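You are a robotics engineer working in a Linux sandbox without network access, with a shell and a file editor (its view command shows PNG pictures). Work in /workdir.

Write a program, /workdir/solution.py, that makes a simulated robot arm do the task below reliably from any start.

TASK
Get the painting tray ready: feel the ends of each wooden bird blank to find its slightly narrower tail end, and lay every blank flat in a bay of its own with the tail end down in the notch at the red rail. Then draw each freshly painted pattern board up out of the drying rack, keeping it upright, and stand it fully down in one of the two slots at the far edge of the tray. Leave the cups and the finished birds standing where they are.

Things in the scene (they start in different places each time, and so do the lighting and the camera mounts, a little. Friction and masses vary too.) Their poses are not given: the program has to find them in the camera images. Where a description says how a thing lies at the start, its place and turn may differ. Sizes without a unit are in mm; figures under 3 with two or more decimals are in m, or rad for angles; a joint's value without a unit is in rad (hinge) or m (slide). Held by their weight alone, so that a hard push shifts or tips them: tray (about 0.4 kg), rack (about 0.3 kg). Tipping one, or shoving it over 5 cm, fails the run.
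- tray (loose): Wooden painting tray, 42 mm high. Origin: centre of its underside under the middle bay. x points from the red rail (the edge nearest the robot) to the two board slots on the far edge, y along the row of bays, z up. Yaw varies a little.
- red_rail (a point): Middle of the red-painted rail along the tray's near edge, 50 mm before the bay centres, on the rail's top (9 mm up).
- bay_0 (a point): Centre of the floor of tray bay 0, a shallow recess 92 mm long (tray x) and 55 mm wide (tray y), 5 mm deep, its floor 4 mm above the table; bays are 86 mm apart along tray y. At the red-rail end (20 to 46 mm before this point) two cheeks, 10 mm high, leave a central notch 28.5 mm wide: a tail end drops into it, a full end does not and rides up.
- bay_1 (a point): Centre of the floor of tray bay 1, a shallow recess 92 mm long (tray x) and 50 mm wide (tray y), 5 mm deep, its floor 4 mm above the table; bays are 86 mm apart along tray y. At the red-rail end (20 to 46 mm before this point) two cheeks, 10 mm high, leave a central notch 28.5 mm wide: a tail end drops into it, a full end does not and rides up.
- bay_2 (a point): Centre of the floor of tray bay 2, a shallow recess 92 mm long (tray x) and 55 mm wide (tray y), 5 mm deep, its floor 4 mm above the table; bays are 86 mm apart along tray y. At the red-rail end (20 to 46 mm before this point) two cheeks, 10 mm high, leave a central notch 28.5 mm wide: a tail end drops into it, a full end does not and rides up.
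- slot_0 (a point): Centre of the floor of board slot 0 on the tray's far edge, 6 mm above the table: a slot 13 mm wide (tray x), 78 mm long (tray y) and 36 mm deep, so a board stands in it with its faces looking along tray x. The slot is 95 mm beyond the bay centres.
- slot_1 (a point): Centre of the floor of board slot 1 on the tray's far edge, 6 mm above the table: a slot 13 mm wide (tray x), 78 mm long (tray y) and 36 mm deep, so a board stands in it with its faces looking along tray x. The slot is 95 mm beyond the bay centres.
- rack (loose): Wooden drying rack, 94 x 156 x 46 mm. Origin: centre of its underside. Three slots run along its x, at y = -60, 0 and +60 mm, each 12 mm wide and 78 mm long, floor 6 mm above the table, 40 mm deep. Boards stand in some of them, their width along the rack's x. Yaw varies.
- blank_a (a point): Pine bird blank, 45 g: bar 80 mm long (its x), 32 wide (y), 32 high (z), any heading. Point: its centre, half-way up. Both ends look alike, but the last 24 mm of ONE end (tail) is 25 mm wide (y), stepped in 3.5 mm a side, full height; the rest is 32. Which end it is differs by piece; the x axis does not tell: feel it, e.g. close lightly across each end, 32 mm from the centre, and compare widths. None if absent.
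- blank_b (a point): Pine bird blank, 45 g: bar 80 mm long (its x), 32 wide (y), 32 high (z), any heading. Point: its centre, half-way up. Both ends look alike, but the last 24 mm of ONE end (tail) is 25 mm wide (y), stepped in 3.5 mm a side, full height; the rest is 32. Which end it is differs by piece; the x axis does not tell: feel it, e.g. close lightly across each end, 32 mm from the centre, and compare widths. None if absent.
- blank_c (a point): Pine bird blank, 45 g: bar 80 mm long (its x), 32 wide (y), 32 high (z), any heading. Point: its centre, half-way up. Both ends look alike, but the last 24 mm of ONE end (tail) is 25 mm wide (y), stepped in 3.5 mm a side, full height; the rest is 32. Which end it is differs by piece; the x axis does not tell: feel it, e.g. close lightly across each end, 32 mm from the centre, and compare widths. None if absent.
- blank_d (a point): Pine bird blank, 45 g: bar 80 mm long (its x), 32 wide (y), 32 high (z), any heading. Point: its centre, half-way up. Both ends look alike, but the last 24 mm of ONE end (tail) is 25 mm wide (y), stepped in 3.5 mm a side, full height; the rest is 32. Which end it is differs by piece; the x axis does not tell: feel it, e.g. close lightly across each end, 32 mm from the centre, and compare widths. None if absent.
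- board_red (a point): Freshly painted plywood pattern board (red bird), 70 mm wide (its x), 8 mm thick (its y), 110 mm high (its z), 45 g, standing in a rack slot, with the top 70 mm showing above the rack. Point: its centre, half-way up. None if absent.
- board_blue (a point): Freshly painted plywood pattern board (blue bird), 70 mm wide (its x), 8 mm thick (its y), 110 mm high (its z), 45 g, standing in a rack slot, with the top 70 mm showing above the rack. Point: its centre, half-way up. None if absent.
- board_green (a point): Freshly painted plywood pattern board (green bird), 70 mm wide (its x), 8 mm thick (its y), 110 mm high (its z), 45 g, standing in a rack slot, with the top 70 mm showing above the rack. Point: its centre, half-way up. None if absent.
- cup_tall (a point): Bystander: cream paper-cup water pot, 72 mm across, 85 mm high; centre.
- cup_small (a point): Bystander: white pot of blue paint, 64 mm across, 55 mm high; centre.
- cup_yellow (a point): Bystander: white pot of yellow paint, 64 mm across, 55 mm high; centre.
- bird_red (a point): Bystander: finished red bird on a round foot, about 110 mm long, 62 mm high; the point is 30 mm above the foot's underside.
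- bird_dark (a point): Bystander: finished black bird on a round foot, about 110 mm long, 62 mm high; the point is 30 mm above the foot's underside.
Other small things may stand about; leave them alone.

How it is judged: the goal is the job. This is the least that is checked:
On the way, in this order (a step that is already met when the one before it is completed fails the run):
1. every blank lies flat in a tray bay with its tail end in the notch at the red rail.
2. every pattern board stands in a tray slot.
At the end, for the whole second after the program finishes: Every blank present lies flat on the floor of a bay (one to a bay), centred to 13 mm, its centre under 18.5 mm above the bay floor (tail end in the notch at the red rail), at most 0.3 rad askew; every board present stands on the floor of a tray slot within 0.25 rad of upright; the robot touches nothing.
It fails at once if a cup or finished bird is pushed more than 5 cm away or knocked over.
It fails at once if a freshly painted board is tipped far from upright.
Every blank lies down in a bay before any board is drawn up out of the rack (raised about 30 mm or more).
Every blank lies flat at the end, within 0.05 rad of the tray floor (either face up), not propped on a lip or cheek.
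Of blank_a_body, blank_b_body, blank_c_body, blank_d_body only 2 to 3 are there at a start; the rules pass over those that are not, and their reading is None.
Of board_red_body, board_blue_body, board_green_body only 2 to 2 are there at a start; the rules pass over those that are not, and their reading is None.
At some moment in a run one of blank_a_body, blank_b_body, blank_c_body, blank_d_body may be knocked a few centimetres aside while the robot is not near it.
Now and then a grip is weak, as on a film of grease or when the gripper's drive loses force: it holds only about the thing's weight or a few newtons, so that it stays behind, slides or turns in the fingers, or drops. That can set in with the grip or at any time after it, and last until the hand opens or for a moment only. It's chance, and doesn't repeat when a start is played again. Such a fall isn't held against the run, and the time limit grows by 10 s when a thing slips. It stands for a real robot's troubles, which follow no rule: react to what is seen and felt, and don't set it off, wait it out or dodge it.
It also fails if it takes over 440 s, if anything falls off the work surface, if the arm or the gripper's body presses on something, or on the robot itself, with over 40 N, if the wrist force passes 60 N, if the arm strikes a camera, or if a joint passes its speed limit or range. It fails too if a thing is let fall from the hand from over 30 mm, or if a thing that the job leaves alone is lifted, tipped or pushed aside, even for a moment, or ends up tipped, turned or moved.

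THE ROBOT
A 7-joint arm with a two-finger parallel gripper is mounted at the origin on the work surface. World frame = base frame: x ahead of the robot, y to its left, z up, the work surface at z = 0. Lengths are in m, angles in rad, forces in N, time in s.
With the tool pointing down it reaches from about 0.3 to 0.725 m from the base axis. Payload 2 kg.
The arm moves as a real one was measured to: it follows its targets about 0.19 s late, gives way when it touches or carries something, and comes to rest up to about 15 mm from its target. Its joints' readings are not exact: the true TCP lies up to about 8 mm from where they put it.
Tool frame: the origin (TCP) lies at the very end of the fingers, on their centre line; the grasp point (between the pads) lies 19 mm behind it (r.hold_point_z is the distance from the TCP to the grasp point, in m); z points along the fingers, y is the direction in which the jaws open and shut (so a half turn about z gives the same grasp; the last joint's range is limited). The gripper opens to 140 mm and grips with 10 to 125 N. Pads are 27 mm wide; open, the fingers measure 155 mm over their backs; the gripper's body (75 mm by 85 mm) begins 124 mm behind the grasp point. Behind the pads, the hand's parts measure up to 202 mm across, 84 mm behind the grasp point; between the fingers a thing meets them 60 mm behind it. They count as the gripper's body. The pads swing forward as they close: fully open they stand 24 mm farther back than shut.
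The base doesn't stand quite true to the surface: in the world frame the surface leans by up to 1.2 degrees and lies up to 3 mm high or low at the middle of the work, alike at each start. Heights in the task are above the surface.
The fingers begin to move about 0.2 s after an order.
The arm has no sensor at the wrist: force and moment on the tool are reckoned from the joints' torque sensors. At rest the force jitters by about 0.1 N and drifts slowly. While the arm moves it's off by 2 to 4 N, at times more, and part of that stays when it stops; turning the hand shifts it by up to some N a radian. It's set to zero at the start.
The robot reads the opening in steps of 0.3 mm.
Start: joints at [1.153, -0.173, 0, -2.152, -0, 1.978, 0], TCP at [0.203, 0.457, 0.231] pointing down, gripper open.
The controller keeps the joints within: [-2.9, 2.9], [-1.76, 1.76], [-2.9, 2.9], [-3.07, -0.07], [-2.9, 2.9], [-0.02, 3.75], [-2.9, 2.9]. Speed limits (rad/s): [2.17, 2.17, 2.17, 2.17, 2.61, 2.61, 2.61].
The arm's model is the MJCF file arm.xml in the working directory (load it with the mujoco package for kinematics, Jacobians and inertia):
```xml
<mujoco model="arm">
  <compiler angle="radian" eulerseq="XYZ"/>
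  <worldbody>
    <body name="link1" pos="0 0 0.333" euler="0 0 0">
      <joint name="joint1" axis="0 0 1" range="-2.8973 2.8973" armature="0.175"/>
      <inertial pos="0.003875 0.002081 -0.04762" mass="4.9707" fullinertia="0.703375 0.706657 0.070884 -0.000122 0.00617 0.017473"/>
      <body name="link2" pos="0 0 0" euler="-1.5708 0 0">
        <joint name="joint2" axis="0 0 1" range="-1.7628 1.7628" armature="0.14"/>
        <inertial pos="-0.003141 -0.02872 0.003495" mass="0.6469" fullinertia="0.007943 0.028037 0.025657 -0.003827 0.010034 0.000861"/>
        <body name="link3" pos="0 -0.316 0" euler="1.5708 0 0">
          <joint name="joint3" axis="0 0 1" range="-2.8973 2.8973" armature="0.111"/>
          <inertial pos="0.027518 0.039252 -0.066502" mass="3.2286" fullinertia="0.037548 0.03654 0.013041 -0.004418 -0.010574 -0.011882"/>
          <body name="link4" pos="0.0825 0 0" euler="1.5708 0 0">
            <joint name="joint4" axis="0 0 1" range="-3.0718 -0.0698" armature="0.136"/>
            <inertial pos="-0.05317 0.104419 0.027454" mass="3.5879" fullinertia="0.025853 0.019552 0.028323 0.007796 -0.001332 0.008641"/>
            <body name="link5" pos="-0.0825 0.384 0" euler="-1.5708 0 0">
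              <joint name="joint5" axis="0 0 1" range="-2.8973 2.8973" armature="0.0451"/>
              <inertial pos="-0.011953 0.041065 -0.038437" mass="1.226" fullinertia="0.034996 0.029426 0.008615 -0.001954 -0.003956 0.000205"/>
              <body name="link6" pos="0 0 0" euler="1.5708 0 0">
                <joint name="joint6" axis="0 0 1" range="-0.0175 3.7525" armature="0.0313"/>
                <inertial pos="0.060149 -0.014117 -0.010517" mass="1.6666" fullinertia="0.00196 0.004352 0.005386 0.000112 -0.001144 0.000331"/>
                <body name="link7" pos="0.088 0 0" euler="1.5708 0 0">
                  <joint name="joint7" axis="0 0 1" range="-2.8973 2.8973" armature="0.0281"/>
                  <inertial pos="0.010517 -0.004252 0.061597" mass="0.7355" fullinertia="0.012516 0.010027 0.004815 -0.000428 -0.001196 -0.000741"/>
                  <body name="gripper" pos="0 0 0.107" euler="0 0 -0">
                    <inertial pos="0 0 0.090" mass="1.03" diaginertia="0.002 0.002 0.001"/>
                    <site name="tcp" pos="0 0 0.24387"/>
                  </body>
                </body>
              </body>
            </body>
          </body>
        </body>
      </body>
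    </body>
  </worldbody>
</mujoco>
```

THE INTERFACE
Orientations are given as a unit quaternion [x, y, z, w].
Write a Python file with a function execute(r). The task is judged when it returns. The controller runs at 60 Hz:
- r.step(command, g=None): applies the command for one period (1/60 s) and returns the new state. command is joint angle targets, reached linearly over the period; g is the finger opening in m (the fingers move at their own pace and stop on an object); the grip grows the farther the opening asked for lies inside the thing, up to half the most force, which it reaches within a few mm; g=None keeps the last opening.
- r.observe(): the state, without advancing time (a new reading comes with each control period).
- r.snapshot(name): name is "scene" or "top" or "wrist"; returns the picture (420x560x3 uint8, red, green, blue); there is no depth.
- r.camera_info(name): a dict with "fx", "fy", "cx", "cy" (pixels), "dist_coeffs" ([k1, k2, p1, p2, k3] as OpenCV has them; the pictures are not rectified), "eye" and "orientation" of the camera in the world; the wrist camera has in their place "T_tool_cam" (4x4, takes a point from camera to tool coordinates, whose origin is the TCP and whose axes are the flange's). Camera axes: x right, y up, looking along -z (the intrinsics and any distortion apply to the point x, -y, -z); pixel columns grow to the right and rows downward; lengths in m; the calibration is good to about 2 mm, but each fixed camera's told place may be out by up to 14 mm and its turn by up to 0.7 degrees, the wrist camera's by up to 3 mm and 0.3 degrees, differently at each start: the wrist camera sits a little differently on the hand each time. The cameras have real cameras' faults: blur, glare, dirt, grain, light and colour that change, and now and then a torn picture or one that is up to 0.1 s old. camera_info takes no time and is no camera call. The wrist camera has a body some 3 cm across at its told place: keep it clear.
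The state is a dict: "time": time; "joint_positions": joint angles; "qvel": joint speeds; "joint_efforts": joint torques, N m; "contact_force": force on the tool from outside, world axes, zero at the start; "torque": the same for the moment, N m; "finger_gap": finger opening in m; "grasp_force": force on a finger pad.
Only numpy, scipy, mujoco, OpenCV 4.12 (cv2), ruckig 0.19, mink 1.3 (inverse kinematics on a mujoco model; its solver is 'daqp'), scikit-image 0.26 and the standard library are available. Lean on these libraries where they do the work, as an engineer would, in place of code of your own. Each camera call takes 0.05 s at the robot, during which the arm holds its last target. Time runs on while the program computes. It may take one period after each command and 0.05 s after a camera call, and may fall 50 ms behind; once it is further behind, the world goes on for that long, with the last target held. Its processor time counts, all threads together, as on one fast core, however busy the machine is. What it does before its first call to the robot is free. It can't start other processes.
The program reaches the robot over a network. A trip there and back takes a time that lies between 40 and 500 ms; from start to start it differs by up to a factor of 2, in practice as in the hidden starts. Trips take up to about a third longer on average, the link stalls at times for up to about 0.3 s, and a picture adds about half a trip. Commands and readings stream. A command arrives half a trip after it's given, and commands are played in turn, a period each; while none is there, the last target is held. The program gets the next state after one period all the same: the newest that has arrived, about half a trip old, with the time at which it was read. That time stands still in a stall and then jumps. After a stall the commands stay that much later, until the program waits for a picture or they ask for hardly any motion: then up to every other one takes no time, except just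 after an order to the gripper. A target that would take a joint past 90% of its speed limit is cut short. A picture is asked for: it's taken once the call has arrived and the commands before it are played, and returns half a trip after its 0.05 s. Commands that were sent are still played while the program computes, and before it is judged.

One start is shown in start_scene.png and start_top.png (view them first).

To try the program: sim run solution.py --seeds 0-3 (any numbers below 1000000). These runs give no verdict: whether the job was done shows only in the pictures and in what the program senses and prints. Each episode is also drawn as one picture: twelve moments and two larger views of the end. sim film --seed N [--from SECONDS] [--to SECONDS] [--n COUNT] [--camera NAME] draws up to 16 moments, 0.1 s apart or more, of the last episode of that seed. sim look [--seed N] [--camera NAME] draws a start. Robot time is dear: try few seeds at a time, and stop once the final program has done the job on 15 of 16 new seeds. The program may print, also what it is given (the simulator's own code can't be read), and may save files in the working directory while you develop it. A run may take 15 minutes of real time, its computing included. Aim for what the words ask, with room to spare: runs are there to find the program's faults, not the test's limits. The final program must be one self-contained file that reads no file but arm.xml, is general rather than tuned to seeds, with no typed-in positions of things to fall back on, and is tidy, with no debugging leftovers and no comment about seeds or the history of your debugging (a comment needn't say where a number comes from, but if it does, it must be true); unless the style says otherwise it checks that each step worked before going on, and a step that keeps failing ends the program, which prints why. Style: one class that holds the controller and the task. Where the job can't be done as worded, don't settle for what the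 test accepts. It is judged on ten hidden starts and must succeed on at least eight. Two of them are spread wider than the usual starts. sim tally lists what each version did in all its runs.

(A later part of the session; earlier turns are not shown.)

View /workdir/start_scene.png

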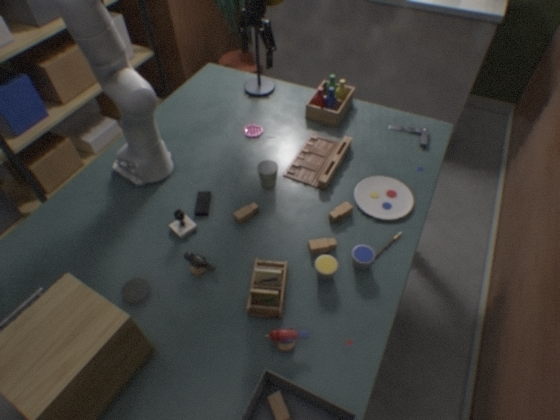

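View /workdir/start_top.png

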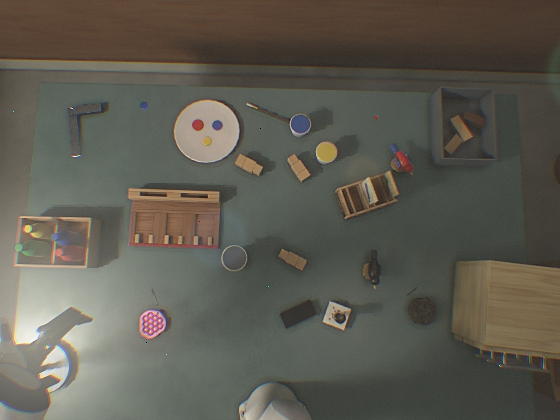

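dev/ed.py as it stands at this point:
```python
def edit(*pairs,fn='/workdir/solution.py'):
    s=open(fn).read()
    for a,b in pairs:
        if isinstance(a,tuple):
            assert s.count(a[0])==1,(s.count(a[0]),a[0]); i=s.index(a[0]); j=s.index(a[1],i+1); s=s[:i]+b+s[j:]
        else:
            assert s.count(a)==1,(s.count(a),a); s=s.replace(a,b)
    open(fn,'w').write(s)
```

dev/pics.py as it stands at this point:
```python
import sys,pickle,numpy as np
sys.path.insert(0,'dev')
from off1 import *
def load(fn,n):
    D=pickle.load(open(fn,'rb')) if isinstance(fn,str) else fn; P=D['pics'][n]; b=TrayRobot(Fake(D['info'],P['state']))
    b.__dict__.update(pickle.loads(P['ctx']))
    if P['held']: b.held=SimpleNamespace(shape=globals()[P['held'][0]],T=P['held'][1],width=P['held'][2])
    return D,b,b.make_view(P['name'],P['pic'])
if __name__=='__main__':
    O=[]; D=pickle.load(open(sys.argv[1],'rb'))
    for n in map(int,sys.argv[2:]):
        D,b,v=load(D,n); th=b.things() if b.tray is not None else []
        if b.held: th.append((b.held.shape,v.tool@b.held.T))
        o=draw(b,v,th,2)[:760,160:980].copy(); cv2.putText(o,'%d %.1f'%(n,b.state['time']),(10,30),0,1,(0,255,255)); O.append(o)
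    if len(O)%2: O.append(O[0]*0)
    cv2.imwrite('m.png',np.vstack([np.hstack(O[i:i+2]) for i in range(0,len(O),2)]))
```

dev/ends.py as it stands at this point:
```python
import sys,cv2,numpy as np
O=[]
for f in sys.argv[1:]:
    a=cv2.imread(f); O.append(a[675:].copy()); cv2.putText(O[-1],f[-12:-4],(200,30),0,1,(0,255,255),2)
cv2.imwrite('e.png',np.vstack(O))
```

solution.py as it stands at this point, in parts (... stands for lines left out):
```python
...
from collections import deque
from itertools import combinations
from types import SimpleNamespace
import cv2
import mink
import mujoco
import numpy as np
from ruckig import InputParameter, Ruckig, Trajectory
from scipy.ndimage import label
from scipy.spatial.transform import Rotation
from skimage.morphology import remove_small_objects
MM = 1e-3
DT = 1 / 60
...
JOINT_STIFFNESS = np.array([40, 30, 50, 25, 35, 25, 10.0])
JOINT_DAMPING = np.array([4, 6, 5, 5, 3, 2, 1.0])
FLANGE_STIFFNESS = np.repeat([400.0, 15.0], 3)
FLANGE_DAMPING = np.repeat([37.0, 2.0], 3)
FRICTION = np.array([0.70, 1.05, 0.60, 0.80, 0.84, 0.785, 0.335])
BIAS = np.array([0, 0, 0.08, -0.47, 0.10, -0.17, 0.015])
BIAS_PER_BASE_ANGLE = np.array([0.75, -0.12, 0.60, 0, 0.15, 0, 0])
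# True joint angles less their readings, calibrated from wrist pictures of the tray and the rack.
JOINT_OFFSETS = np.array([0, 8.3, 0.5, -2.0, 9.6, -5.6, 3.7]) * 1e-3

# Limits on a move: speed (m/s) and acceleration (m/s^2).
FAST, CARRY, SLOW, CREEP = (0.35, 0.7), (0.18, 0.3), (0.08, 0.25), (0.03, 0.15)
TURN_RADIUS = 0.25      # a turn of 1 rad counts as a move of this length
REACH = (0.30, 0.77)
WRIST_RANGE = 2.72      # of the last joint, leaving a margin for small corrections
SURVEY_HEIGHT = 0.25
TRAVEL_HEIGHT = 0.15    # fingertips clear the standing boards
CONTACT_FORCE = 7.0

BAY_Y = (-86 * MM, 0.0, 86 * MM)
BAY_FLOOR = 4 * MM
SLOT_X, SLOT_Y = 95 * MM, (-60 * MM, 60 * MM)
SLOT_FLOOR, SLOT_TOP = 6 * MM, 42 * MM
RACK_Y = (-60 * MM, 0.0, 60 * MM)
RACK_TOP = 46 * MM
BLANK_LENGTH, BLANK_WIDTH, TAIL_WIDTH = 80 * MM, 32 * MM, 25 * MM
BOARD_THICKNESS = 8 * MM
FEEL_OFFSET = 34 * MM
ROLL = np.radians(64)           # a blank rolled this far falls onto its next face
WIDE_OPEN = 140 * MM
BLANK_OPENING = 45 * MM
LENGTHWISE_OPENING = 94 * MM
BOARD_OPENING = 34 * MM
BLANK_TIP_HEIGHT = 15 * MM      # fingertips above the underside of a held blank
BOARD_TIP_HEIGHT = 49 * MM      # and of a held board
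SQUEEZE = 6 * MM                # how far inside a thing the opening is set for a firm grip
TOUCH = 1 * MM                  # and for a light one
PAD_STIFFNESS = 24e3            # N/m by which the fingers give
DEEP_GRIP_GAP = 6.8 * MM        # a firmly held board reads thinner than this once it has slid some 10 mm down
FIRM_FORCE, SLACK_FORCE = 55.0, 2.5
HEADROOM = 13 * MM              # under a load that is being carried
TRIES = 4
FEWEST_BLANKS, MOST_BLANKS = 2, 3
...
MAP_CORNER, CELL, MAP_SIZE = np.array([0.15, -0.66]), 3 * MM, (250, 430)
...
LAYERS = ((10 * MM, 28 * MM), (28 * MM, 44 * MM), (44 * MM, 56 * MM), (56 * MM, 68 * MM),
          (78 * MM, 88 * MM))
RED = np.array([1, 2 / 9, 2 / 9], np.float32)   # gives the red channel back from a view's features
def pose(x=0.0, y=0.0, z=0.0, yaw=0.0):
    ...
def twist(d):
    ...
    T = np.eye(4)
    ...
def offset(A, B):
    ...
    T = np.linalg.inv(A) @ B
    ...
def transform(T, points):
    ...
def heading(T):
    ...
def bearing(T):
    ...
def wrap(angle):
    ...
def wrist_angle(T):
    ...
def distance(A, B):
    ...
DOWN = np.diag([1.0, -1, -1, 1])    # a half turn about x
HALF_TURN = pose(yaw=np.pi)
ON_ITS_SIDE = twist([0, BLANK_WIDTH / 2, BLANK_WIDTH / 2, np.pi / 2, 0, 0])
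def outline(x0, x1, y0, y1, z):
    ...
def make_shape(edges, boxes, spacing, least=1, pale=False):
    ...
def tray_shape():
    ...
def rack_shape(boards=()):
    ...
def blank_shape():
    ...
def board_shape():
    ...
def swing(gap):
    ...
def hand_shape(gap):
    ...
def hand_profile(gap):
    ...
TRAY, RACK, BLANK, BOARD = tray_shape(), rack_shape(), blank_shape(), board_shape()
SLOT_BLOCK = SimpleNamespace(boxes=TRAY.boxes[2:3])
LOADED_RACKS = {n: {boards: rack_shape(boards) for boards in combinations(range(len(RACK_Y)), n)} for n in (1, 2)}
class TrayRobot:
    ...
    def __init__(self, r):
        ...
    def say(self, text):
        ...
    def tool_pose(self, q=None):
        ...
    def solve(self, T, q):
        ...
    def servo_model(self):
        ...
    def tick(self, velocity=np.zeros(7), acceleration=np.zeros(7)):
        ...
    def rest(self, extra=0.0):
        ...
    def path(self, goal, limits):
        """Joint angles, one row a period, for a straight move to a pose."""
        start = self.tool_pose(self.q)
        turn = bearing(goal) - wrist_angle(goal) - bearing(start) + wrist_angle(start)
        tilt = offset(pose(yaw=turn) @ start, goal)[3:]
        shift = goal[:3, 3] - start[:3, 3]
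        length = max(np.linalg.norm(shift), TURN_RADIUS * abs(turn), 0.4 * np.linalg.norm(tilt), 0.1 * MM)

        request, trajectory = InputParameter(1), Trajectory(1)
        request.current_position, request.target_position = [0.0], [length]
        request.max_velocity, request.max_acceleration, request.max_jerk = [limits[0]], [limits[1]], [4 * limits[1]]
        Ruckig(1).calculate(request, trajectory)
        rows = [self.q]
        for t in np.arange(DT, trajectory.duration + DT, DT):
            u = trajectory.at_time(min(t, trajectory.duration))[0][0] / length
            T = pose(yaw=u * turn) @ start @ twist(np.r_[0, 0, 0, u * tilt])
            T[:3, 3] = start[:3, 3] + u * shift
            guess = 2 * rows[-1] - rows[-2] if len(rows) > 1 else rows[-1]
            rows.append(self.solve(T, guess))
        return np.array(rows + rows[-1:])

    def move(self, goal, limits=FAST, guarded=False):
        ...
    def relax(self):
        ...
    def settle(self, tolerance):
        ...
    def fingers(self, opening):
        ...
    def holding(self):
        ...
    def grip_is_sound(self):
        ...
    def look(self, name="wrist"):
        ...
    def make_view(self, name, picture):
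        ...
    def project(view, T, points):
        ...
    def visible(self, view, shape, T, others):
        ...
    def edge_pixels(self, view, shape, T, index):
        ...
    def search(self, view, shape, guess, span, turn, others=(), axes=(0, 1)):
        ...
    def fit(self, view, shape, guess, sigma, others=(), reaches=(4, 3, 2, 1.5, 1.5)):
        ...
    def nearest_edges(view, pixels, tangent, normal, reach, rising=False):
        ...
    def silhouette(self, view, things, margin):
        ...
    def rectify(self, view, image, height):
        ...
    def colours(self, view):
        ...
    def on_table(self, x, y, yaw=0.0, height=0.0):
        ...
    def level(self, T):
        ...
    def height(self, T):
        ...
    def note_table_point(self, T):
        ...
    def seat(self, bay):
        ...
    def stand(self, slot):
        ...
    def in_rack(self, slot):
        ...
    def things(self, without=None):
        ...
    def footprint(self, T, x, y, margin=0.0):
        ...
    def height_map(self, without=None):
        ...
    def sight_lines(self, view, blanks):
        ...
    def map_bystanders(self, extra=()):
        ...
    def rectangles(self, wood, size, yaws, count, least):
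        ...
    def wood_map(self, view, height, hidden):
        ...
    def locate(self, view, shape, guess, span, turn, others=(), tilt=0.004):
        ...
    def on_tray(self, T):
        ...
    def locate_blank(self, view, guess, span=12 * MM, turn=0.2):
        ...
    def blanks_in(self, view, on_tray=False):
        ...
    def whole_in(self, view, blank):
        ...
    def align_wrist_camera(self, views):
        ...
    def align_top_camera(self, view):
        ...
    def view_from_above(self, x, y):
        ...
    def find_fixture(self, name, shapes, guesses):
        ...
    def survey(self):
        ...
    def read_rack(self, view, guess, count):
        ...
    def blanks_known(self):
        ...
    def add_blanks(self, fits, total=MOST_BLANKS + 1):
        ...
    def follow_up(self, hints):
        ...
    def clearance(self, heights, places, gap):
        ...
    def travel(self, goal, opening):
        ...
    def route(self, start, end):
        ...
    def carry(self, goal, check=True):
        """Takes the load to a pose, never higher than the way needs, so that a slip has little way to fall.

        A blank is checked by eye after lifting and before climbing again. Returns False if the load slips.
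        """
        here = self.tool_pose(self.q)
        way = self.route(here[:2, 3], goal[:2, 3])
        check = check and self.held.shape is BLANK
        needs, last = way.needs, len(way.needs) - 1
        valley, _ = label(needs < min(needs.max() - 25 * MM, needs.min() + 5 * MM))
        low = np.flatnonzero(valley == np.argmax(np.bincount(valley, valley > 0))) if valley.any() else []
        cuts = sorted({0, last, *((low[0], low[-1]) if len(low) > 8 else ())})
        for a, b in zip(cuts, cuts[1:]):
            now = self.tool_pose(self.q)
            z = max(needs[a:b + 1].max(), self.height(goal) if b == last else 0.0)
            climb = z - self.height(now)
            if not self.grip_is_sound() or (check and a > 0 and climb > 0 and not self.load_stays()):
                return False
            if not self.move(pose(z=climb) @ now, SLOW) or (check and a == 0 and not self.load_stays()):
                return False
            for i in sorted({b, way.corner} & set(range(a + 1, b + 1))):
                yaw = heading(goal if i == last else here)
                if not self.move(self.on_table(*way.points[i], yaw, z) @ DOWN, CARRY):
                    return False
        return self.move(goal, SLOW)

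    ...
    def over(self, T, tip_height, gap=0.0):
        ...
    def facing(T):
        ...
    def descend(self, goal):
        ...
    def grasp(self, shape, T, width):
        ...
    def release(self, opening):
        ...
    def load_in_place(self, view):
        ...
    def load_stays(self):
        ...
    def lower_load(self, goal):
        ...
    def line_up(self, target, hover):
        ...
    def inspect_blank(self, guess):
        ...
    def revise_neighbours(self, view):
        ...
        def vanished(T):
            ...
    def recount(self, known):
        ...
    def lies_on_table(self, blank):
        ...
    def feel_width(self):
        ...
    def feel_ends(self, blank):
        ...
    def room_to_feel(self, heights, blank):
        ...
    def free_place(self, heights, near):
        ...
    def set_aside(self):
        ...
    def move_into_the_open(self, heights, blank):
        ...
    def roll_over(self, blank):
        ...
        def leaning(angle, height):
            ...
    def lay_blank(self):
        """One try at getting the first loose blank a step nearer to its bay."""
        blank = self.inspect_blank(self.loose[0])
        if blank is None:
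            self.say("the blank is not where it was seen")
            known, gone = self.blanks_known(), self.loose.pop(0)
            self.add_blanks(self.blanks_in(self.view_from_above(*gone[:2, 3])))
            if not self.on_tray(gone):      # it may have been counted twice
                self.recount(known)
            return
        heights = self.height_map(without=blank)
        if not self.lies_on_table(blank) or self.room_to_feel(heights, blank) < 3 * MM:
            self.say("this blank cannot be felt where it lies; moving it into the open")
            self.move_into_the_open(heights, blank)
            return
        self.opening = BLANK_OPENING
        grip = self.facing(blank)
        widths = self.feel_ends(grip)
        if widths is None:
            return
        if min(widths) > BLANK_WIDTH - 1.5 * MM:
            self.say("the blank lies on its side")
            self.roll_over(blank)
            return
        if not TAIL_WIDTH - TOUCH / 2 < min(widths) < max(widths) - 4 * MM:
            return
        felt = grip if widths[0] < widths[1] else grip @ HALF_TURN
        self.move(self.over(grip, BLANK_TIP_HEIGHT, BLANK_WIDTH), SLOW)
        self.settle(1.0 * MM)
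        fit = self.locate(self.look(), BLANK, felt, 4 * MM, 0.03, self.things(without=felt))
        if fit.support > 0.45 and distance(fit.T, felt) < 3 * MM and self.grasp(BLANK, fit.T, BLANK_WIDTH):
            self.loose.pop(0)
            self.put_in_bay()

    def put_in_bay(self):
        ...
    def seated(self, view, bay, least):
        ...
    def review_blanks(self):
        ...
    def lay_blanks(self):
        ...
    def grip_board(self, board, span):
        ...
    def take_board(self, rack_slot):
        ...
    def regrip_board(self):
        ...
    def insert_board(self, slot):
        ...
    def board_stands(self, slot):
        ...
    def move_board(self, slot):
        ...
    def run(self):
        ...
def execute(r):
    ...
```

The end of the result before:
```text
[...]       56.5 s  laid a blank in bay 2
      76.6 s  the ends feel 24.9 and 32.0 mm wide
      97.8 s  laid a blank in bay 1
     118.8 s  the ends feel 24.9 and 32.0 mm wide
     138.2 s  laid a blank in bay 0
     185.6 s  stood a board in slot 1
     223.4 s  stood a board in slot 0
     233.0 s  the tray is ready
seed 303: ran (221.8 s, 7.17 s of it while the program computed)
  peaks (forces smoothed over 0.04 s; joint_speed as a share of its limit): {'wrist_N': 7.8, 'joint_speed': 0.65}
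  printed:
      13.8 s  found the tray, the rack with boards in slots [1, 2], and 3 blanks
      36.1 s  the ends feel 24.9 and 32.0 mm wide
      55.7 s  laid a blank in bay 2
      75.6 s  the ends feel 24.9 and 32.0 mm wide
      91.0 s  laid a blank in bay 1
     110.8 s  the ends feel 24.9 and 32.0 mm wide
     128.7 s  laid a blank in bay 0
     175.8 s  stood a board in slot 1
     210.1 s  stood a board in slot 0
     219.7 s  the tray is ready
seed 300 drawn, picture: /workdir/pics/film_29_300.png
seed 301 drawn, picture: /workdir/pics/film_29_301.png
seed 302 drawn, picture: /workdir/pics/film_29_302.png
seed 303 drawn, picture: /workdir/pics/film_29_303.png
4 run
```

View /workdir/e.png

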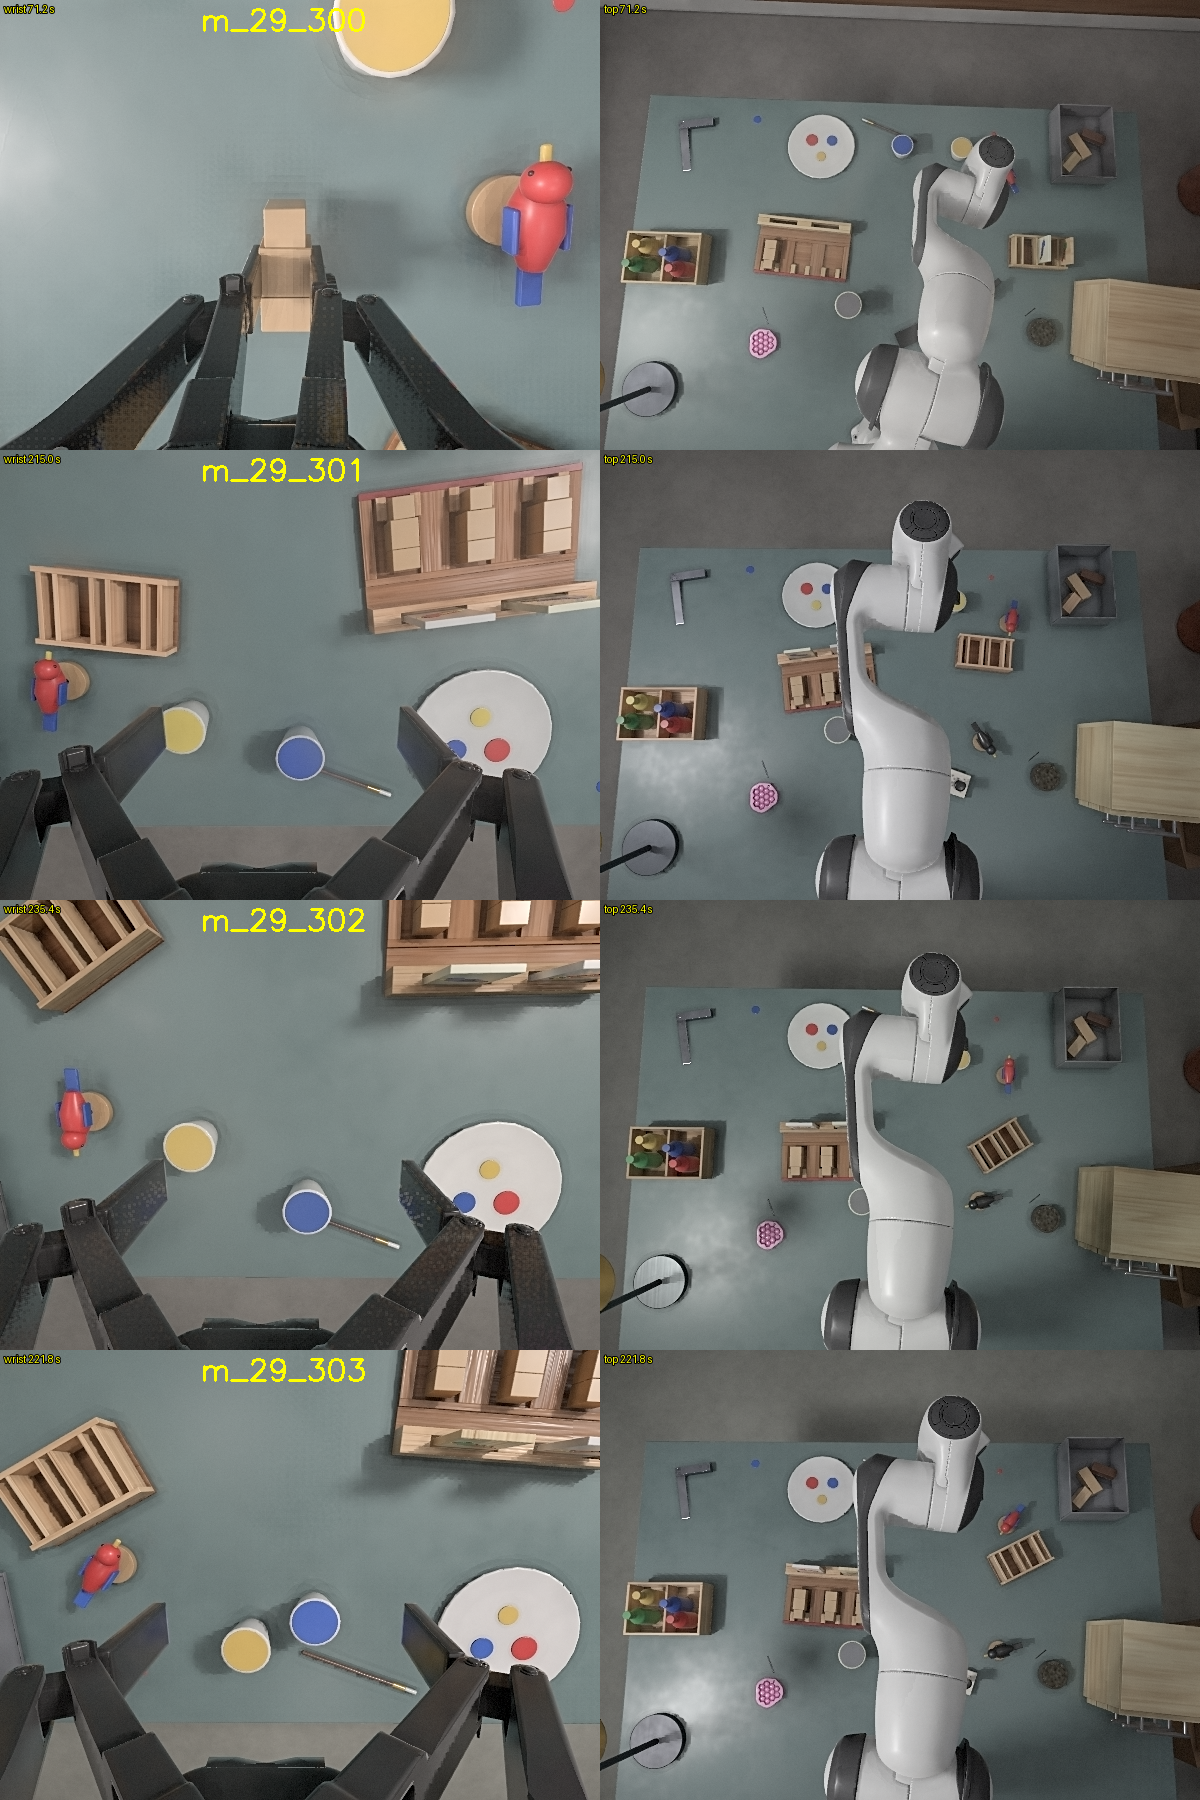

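```bash
cd /workdir && cat > /tmp/e.py <<'E'
import sys; sys.path.insert(0,'dev')
from ed import edit
edit(
('''        """Joint angles, one row a period, for a straight move to a pose."""
        start = self.tool_pose(self.q)
        turn = bearing(goal) - wrist_angle(goal) - bearing(start) + wrist_angle(start)
''','''        """Joint angles, one row a period, for a straight move to a pose. The last joint turns evenly on the way."""
        start = self.tool_pose(self.q)
        spin = wrist_angle(start) - wrist_angle(goal)
        turn = bearing(goal) - bearing(start) + spin
'''),
("TURN_RADIUS * abs(turn)","TURN_RADIUS * abs(spin)"),
('''            T = pose(yaw=u * turn) @ start @ twist(np.r_[0, 0, 0, u * tilt])
            T[:3, 3] = start[:3, 3] + u * shift
''','''            place = pose(*start[:3, 3] + u * shift)
            T = pose(yaw=bearing(place) - bearing(start) + u * spin) @ start @ twist(np.r_[0, 0, 0, u * tilt])
            T[:3, 3] = place[:3, 3]
'''),
('''                yaw = heading(goal if i == last else here)
''','''                yaw = heading(goal) if i == last else bearing(pose(*way.points[i])) - wrist_angle(here)
'''),
)
E
python /tmp/e.py
cat > dev/reach.py <<'E'
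import sys; sys.path.insert(0,'dev')
from pics import *
D,b,v=load('data/run_922543173.pkl',5)
q0=np.array(b.state['joint_positions'])
def P(r,th,w,z): return b.on_table(r*np.cos(th),r*np.sin(th),th-w,z)@DOWN
for z in (.01,.06,.15,.25):
    out=[]
    for rs in (np.arange(.6,.9,.01),np.arange(.4,.15,-.01)):
        b.q=q0; q=b.path(P(.5,0,0,z),FAST)[-1]
        for r in rs:
            try: q=b.solve(P(r,0,0,z),q); ok=r
            except RuntimeError: break
        out.append(round(ok,2))
    print(z,out)
rng=np.random.default_rng(0); b.q=q0; bad=0; vm=np.zeros(7); qm=0
for i in range(500):
    G=P(rng.uniform(.33,.76),rng.uniform(-.75,.8),rng.choice([-2.8,2.8,rng.uniform(-2.8,2.8)]),rng.choice([.01,.05,.15]))
    try:
        R=b.path(G,FAST); b.q=R[-1]; vm=np.maximum(vm,abs(np.diff(R,axis=0)).max(0)*60); qm=max(qm,abs(R[:,6]).max())
        assert abs(offset(G,b.tool_pose(b.q))).max()<1e-3
    except RuntimeError as e: bad+=1; print(e,show(G))
print(bad,(vm/[2.17,2.17,2.17,2.17,2.61,2.61,2.61]).round(2).tolist(),qm)
E
python dev/reach.py
```

```text
0.01 [np.float64(0.8), np.float64(0.3)]
0.06 [np.float64(0.8), np.float64(0.29)]
0.15 [np.float64(0.78), np.float64(0.22)]
0.25 [np.float64(0.75), np.float64(0.16)]
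0 [0.54, 0.51, 0.05, 0.73, 0.02, 0.31, 0.55] 2.8257152679564705
```

```bash
cd /workdir && cat > /tmp/e.py <<'E'
import sys; sys.path.insert(0,'dev')
from ed import edit
edit(
('''        if not self.lies_on_table(blank) or self.room_to_feel(heights, blank) < 3 * MM:
''','''        ends_in_reach = REACH[0] + FEEL_OFFSET < np.linalg.norm(blank[:2, 3]) < REACH[1] - FEEL_OFFSET
        if not (self.lies_on_table(blank) and ends_in_reach) or self.room_to_feel(heights, blank) < 3 * MM:
'''),
("REACH = (0.30, 0.77)","REACH = (0.305, 0.77)"),
)
E
python /tmp/e.py; awk 'length>120' solution.py; md5sum solution.py; sim run solution.py --seeds 300,400,401,402 | tee dev/f2.txt; python dev/ends.py $(grep -o '/workdir/pics/.*png' dev/f2.txt)
```

View /workdir/e.png

```text
af40d66a87c57c81a22beb2b01d767ec  solution.py
seed 300: ran (171.69 s, 6.33 s of it while the program computed)
  peaks (forces smoothed over 0.04 s; joint_speed as a share of its limit): {'wrist_N': 5.45, 'joint_speed': 0.56}
  printed:
      12.1 s  found the tray, the rack with boards in slots [0, 1], and 2 blanks
      30.0 s  the ends feel 24.9 and 32.0 mm wide
      47.2 s  laid a blank in bay 2
      63.5 s  the ends feel 24.9 and 32.0 mm wide
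      80.9 s  laid a blank in bay 1
     123.7 s  stood a board in slot 1
     161.4 s  stood a board in slot 0
     169.6 s  the tray is ready
seed 400: ran (174.08 s, 6.58 s of it while the program computed)
  peaks (forces smoothed over 0.04 s; joint_speed as a share of its limit): {'wrist_N': 38.15, 'joint_speed': 0.57}
  printed:
      14.2 s  found the tray, the rack with boards in slots [1, 2], and 2 blanks
      36.2 s  the ends feel 24.9 and 32.0 mm wide
      55.3 s  laid a blank in bay 2
      76.8 s  the ends feel 24.9 and 32.0 mm wide
      98.0 s  laid a blank in bay 1
     124.4 s  the board is slipping in the fingers; taking it again
     156.0 s  stood a board in slot 1
     172.3 s  stopped: a board could not be moved to slot 0
seed 401: ran (182.83 s, 6.77 s of it while the program computed)
  peaks (forces smoothed over 0.04 s; joint_speed as a share of its limit): {'wrist_N': 6.86, 'joint_speed': 0.55}
  printed:
      13.7 s  found the tray, the rack with boards in slots [0, 2], and 2 blanks
      32.5 s  the ends feel 24.9 and 32.0 mm wide
      53.4 s  laid a blank in bay 2
      72.3 s  the ends feel 24.9 and 32.0 mm wide
      88.0 s  laid a blank in bay 1
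     132.2 s  stood a board in slot 1
     171.4 s  stood a board in slot 0
     180.5 s  the tray is ready
seed 402: ran (214.96 s, 8.17 s of it while the program computed)
  peaks (forces smoothed over 0.04 s; joint_speed as a share of its limit): {'wrist_N': 6.75, 'joint_speed': 0.56}
  printed:
      14.3 s  found the tray, the rack with boards in slots [0, 2], and 3 blanks
      34.7 s  the ends feel 24.9 and 32.0 mm wide
      51.4 s  laid a blank in bay 2
      69.2 s  the ends feel 24.9 and 32.0 mm wide
      85.4 s  laid a blank in bay 1
     104.5 s  the ends feel 24.9 and 32.0 mm wide
     122.5 s  laid a blank in bay 0
     166.2 s  stood a board in slot 1
     202.9 s  stood a board in slot 0
     212.7 s  the tray is ready
seed 300 drawn, picture: /workdir/pics/film_33_300.png
seed 400 drawn, picture: /workdir/pics/film_33_400.png
seed 401 drawn, picture: /workdir/pics/film_33_401.png
seed 402 drawn, picture: /workdir/pics/film_33_402.png
4 run
```

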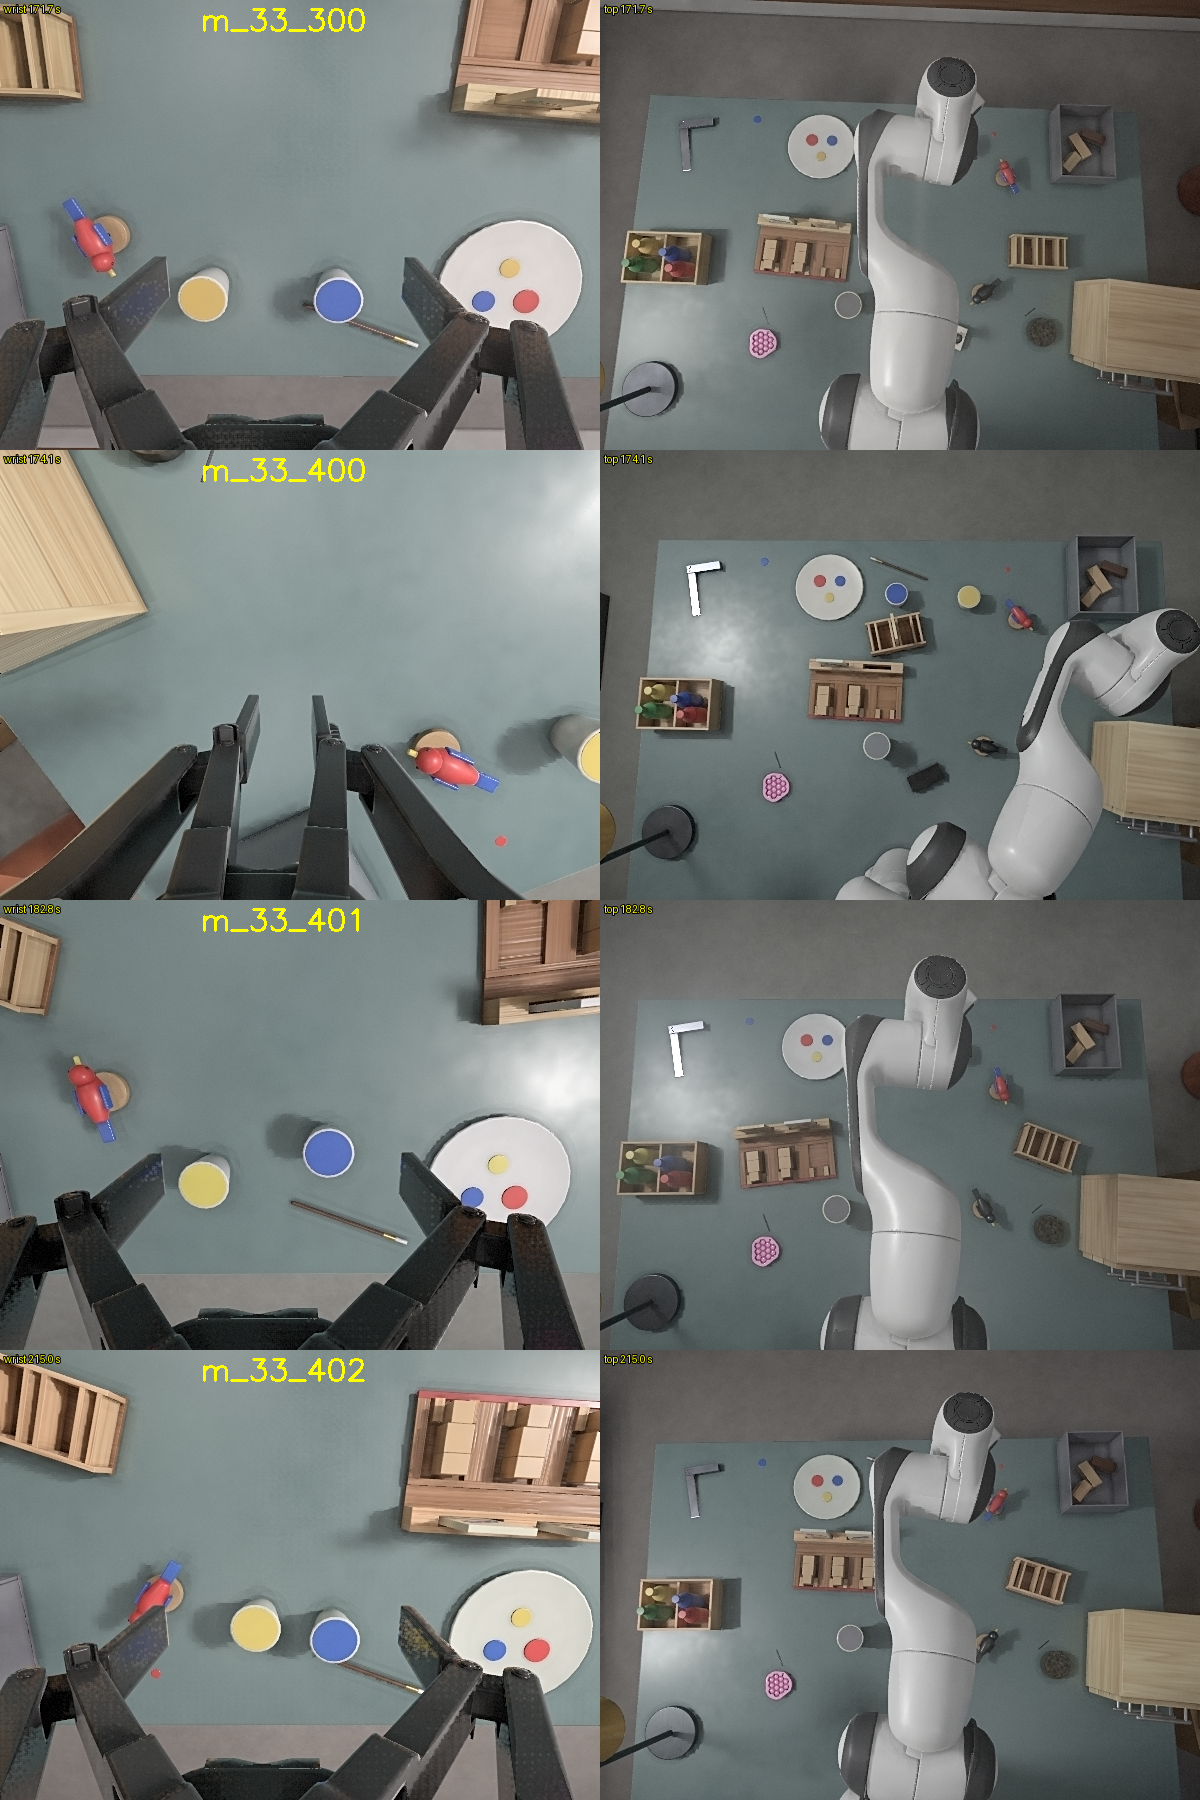

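```bash
cd /workdir && sim film --seed 400 --from 110 --to 128 --n 16 --camera wrist; sim film --seed 400 --from 110 --to 140 --n 16 --camera scene; ls -t pics | head -3
```

```text
picture: /workdir/pics/part_0_400.png
picture: /workdir/pics/part_1_400.png
part_1_400.png
part_0_400.png
film_33_402.png
```

View /workdir/pics/part_0_400.png

View /workdir/pics/part_1_400.png

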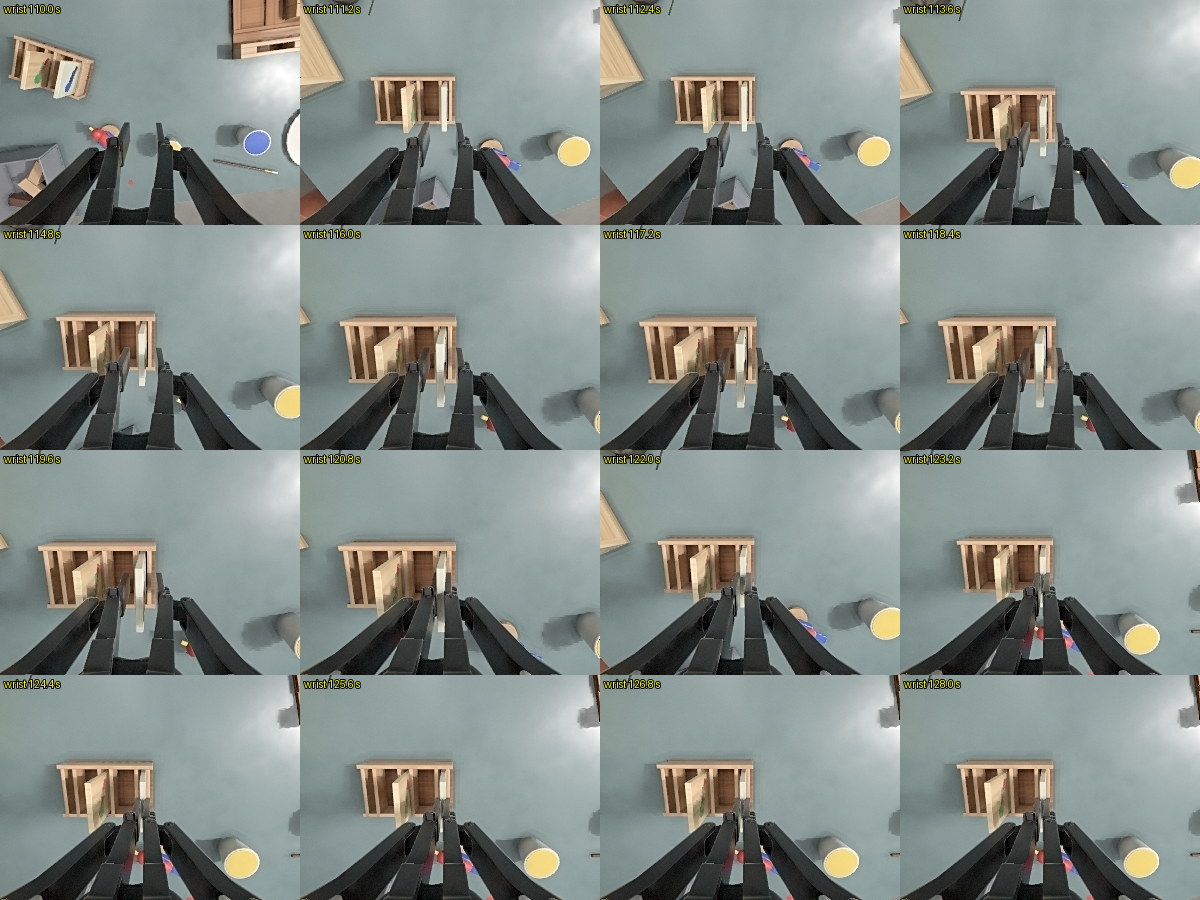

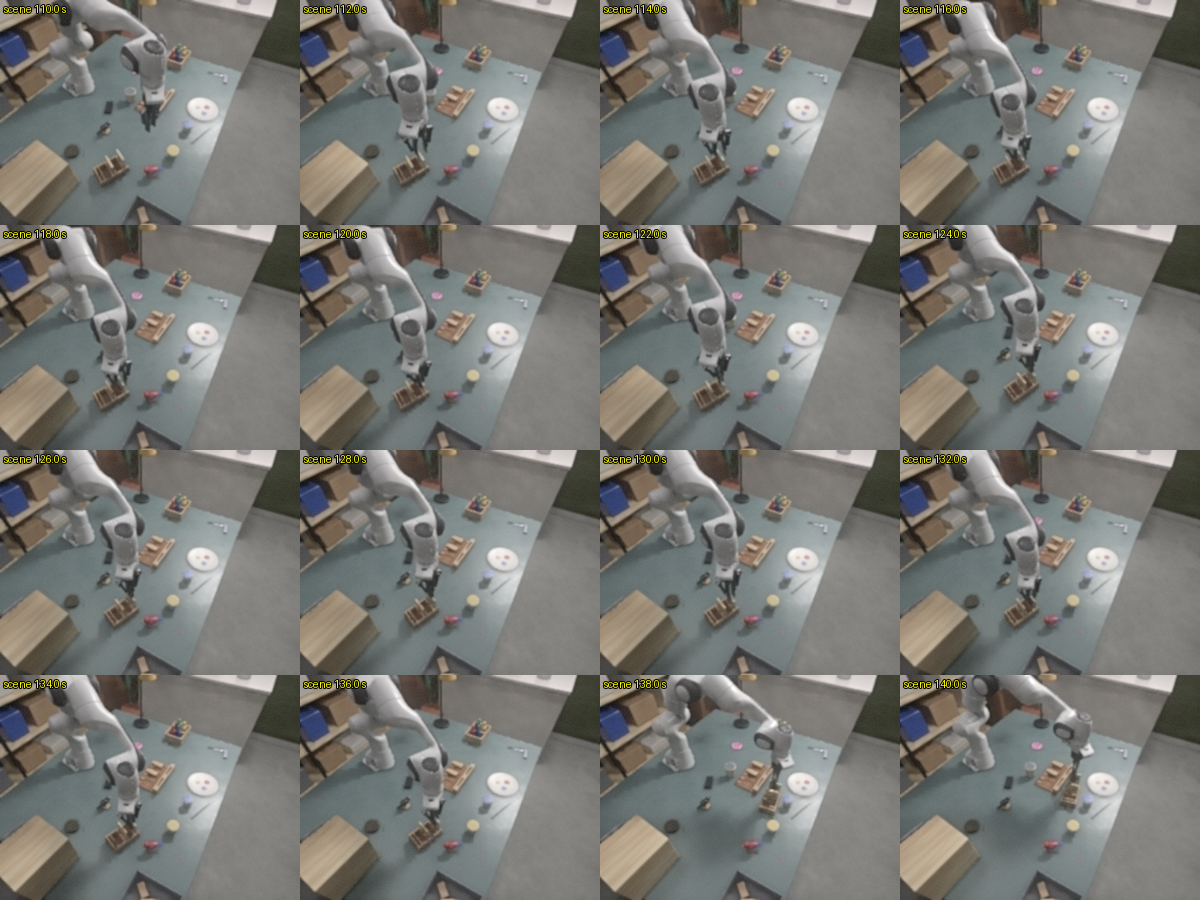

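```bash
cd /workdir && sim film --seed 400 --from 120.4 --to 124.2 --n 16 --camera wrist;  sim film --seed 400 --from 128 --to 144 --n 16 --camera wrist; cat dev/inj.py dev/inj1.py dev/inj2.py
```

View /workdir/pics/part_2_400.png

View /workdir/pics/part_3_400.png

```text
picture: /workdir/pics/part_2_400.png
picture: /workdir/pics/part_3_400.png
exec(open('dev/rec.py').read().split('def execute')[0])
class Inj(Rec):
    """Loosens the grip on purpose, to exercise the recovery code."""
    plan=None; n=0; loose_until=-1; armed=None
    def grasp(s,shape,T,width):
        ok=super().grasp(shape,T,width)
        if ok:
            key=('B' if shape is BLANK else 'D'); s.cnts=getattr(s,'cnts',{}); s.cnts[key]=s.cnts.get(key,0)+1
            s.armed=s.plan.get(key+str(s.cnts[key])); s.t0=s.state['time']
        return ok
    def release(s,o): s.armed=None; s.loose_until=-1; super().release(o)
    def tick(s,*a):
        keep=s.opening
        if s.armed and s.held is not None and s.armed[0](s):
            s.loose_until=s.state['time']+s.armed[1]; s.armed=None; s.say('INJECT')
        if s.held is not None and s.state['time']<s.loose_until: s.opening=s.held.width+.0006
        super().tick(*a); s.opening=keep
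def ypos(s): return s.tool_pose(s.q)[1,3]
def run(r,plan,cls=Inj):
    b=cls(r); b.plan=plan
    try: b.run()
    finally:
        fn='data/inj_%d.pkl'%(time.time()*100%1e9); print(fn)
        pickle.dump(dict(pics=b.pics,log=np.array(b.log),ev=b.ev,fits=b.fits,info=b.cameras,by=b.bystanders),open(fn,'wb'))
exec(open('dev/inj.py').read())
def execute(r):
    run(r,{'B1':(lambda s:ypos(s)>s.tray[1,3]-.04,.5),
           'D1':(lambda s:s.state['time']>s.t0+1.,.5),'D2':(lambda s:ypos(s)>0,.5),'D4':(lambda s:ypos(s)>s.tray[1,3]-.11,.5)})
exec(open('dev/inj.py').read())
class Roll(Inj):
    def lay_blanks(s):
        if not getattr(s,'rolled',0):
            s.rolled=1
            for k in range(2):
                b=s.inspect_blank(s.loose[0]); far=distance(s.free_place(s.height_map(without=b),b),b)>.015
                s.say('DEV roll %s'%far); s.roll_over(b)
                if not far: break
        super().lay_blanks()
def execute(r):
    run(r,{'D1':(lambda s:ypos(s)>s.tray[1,3],.5),'D3':(lambda s:ypos(s)>-.1,99)},Roll)
```

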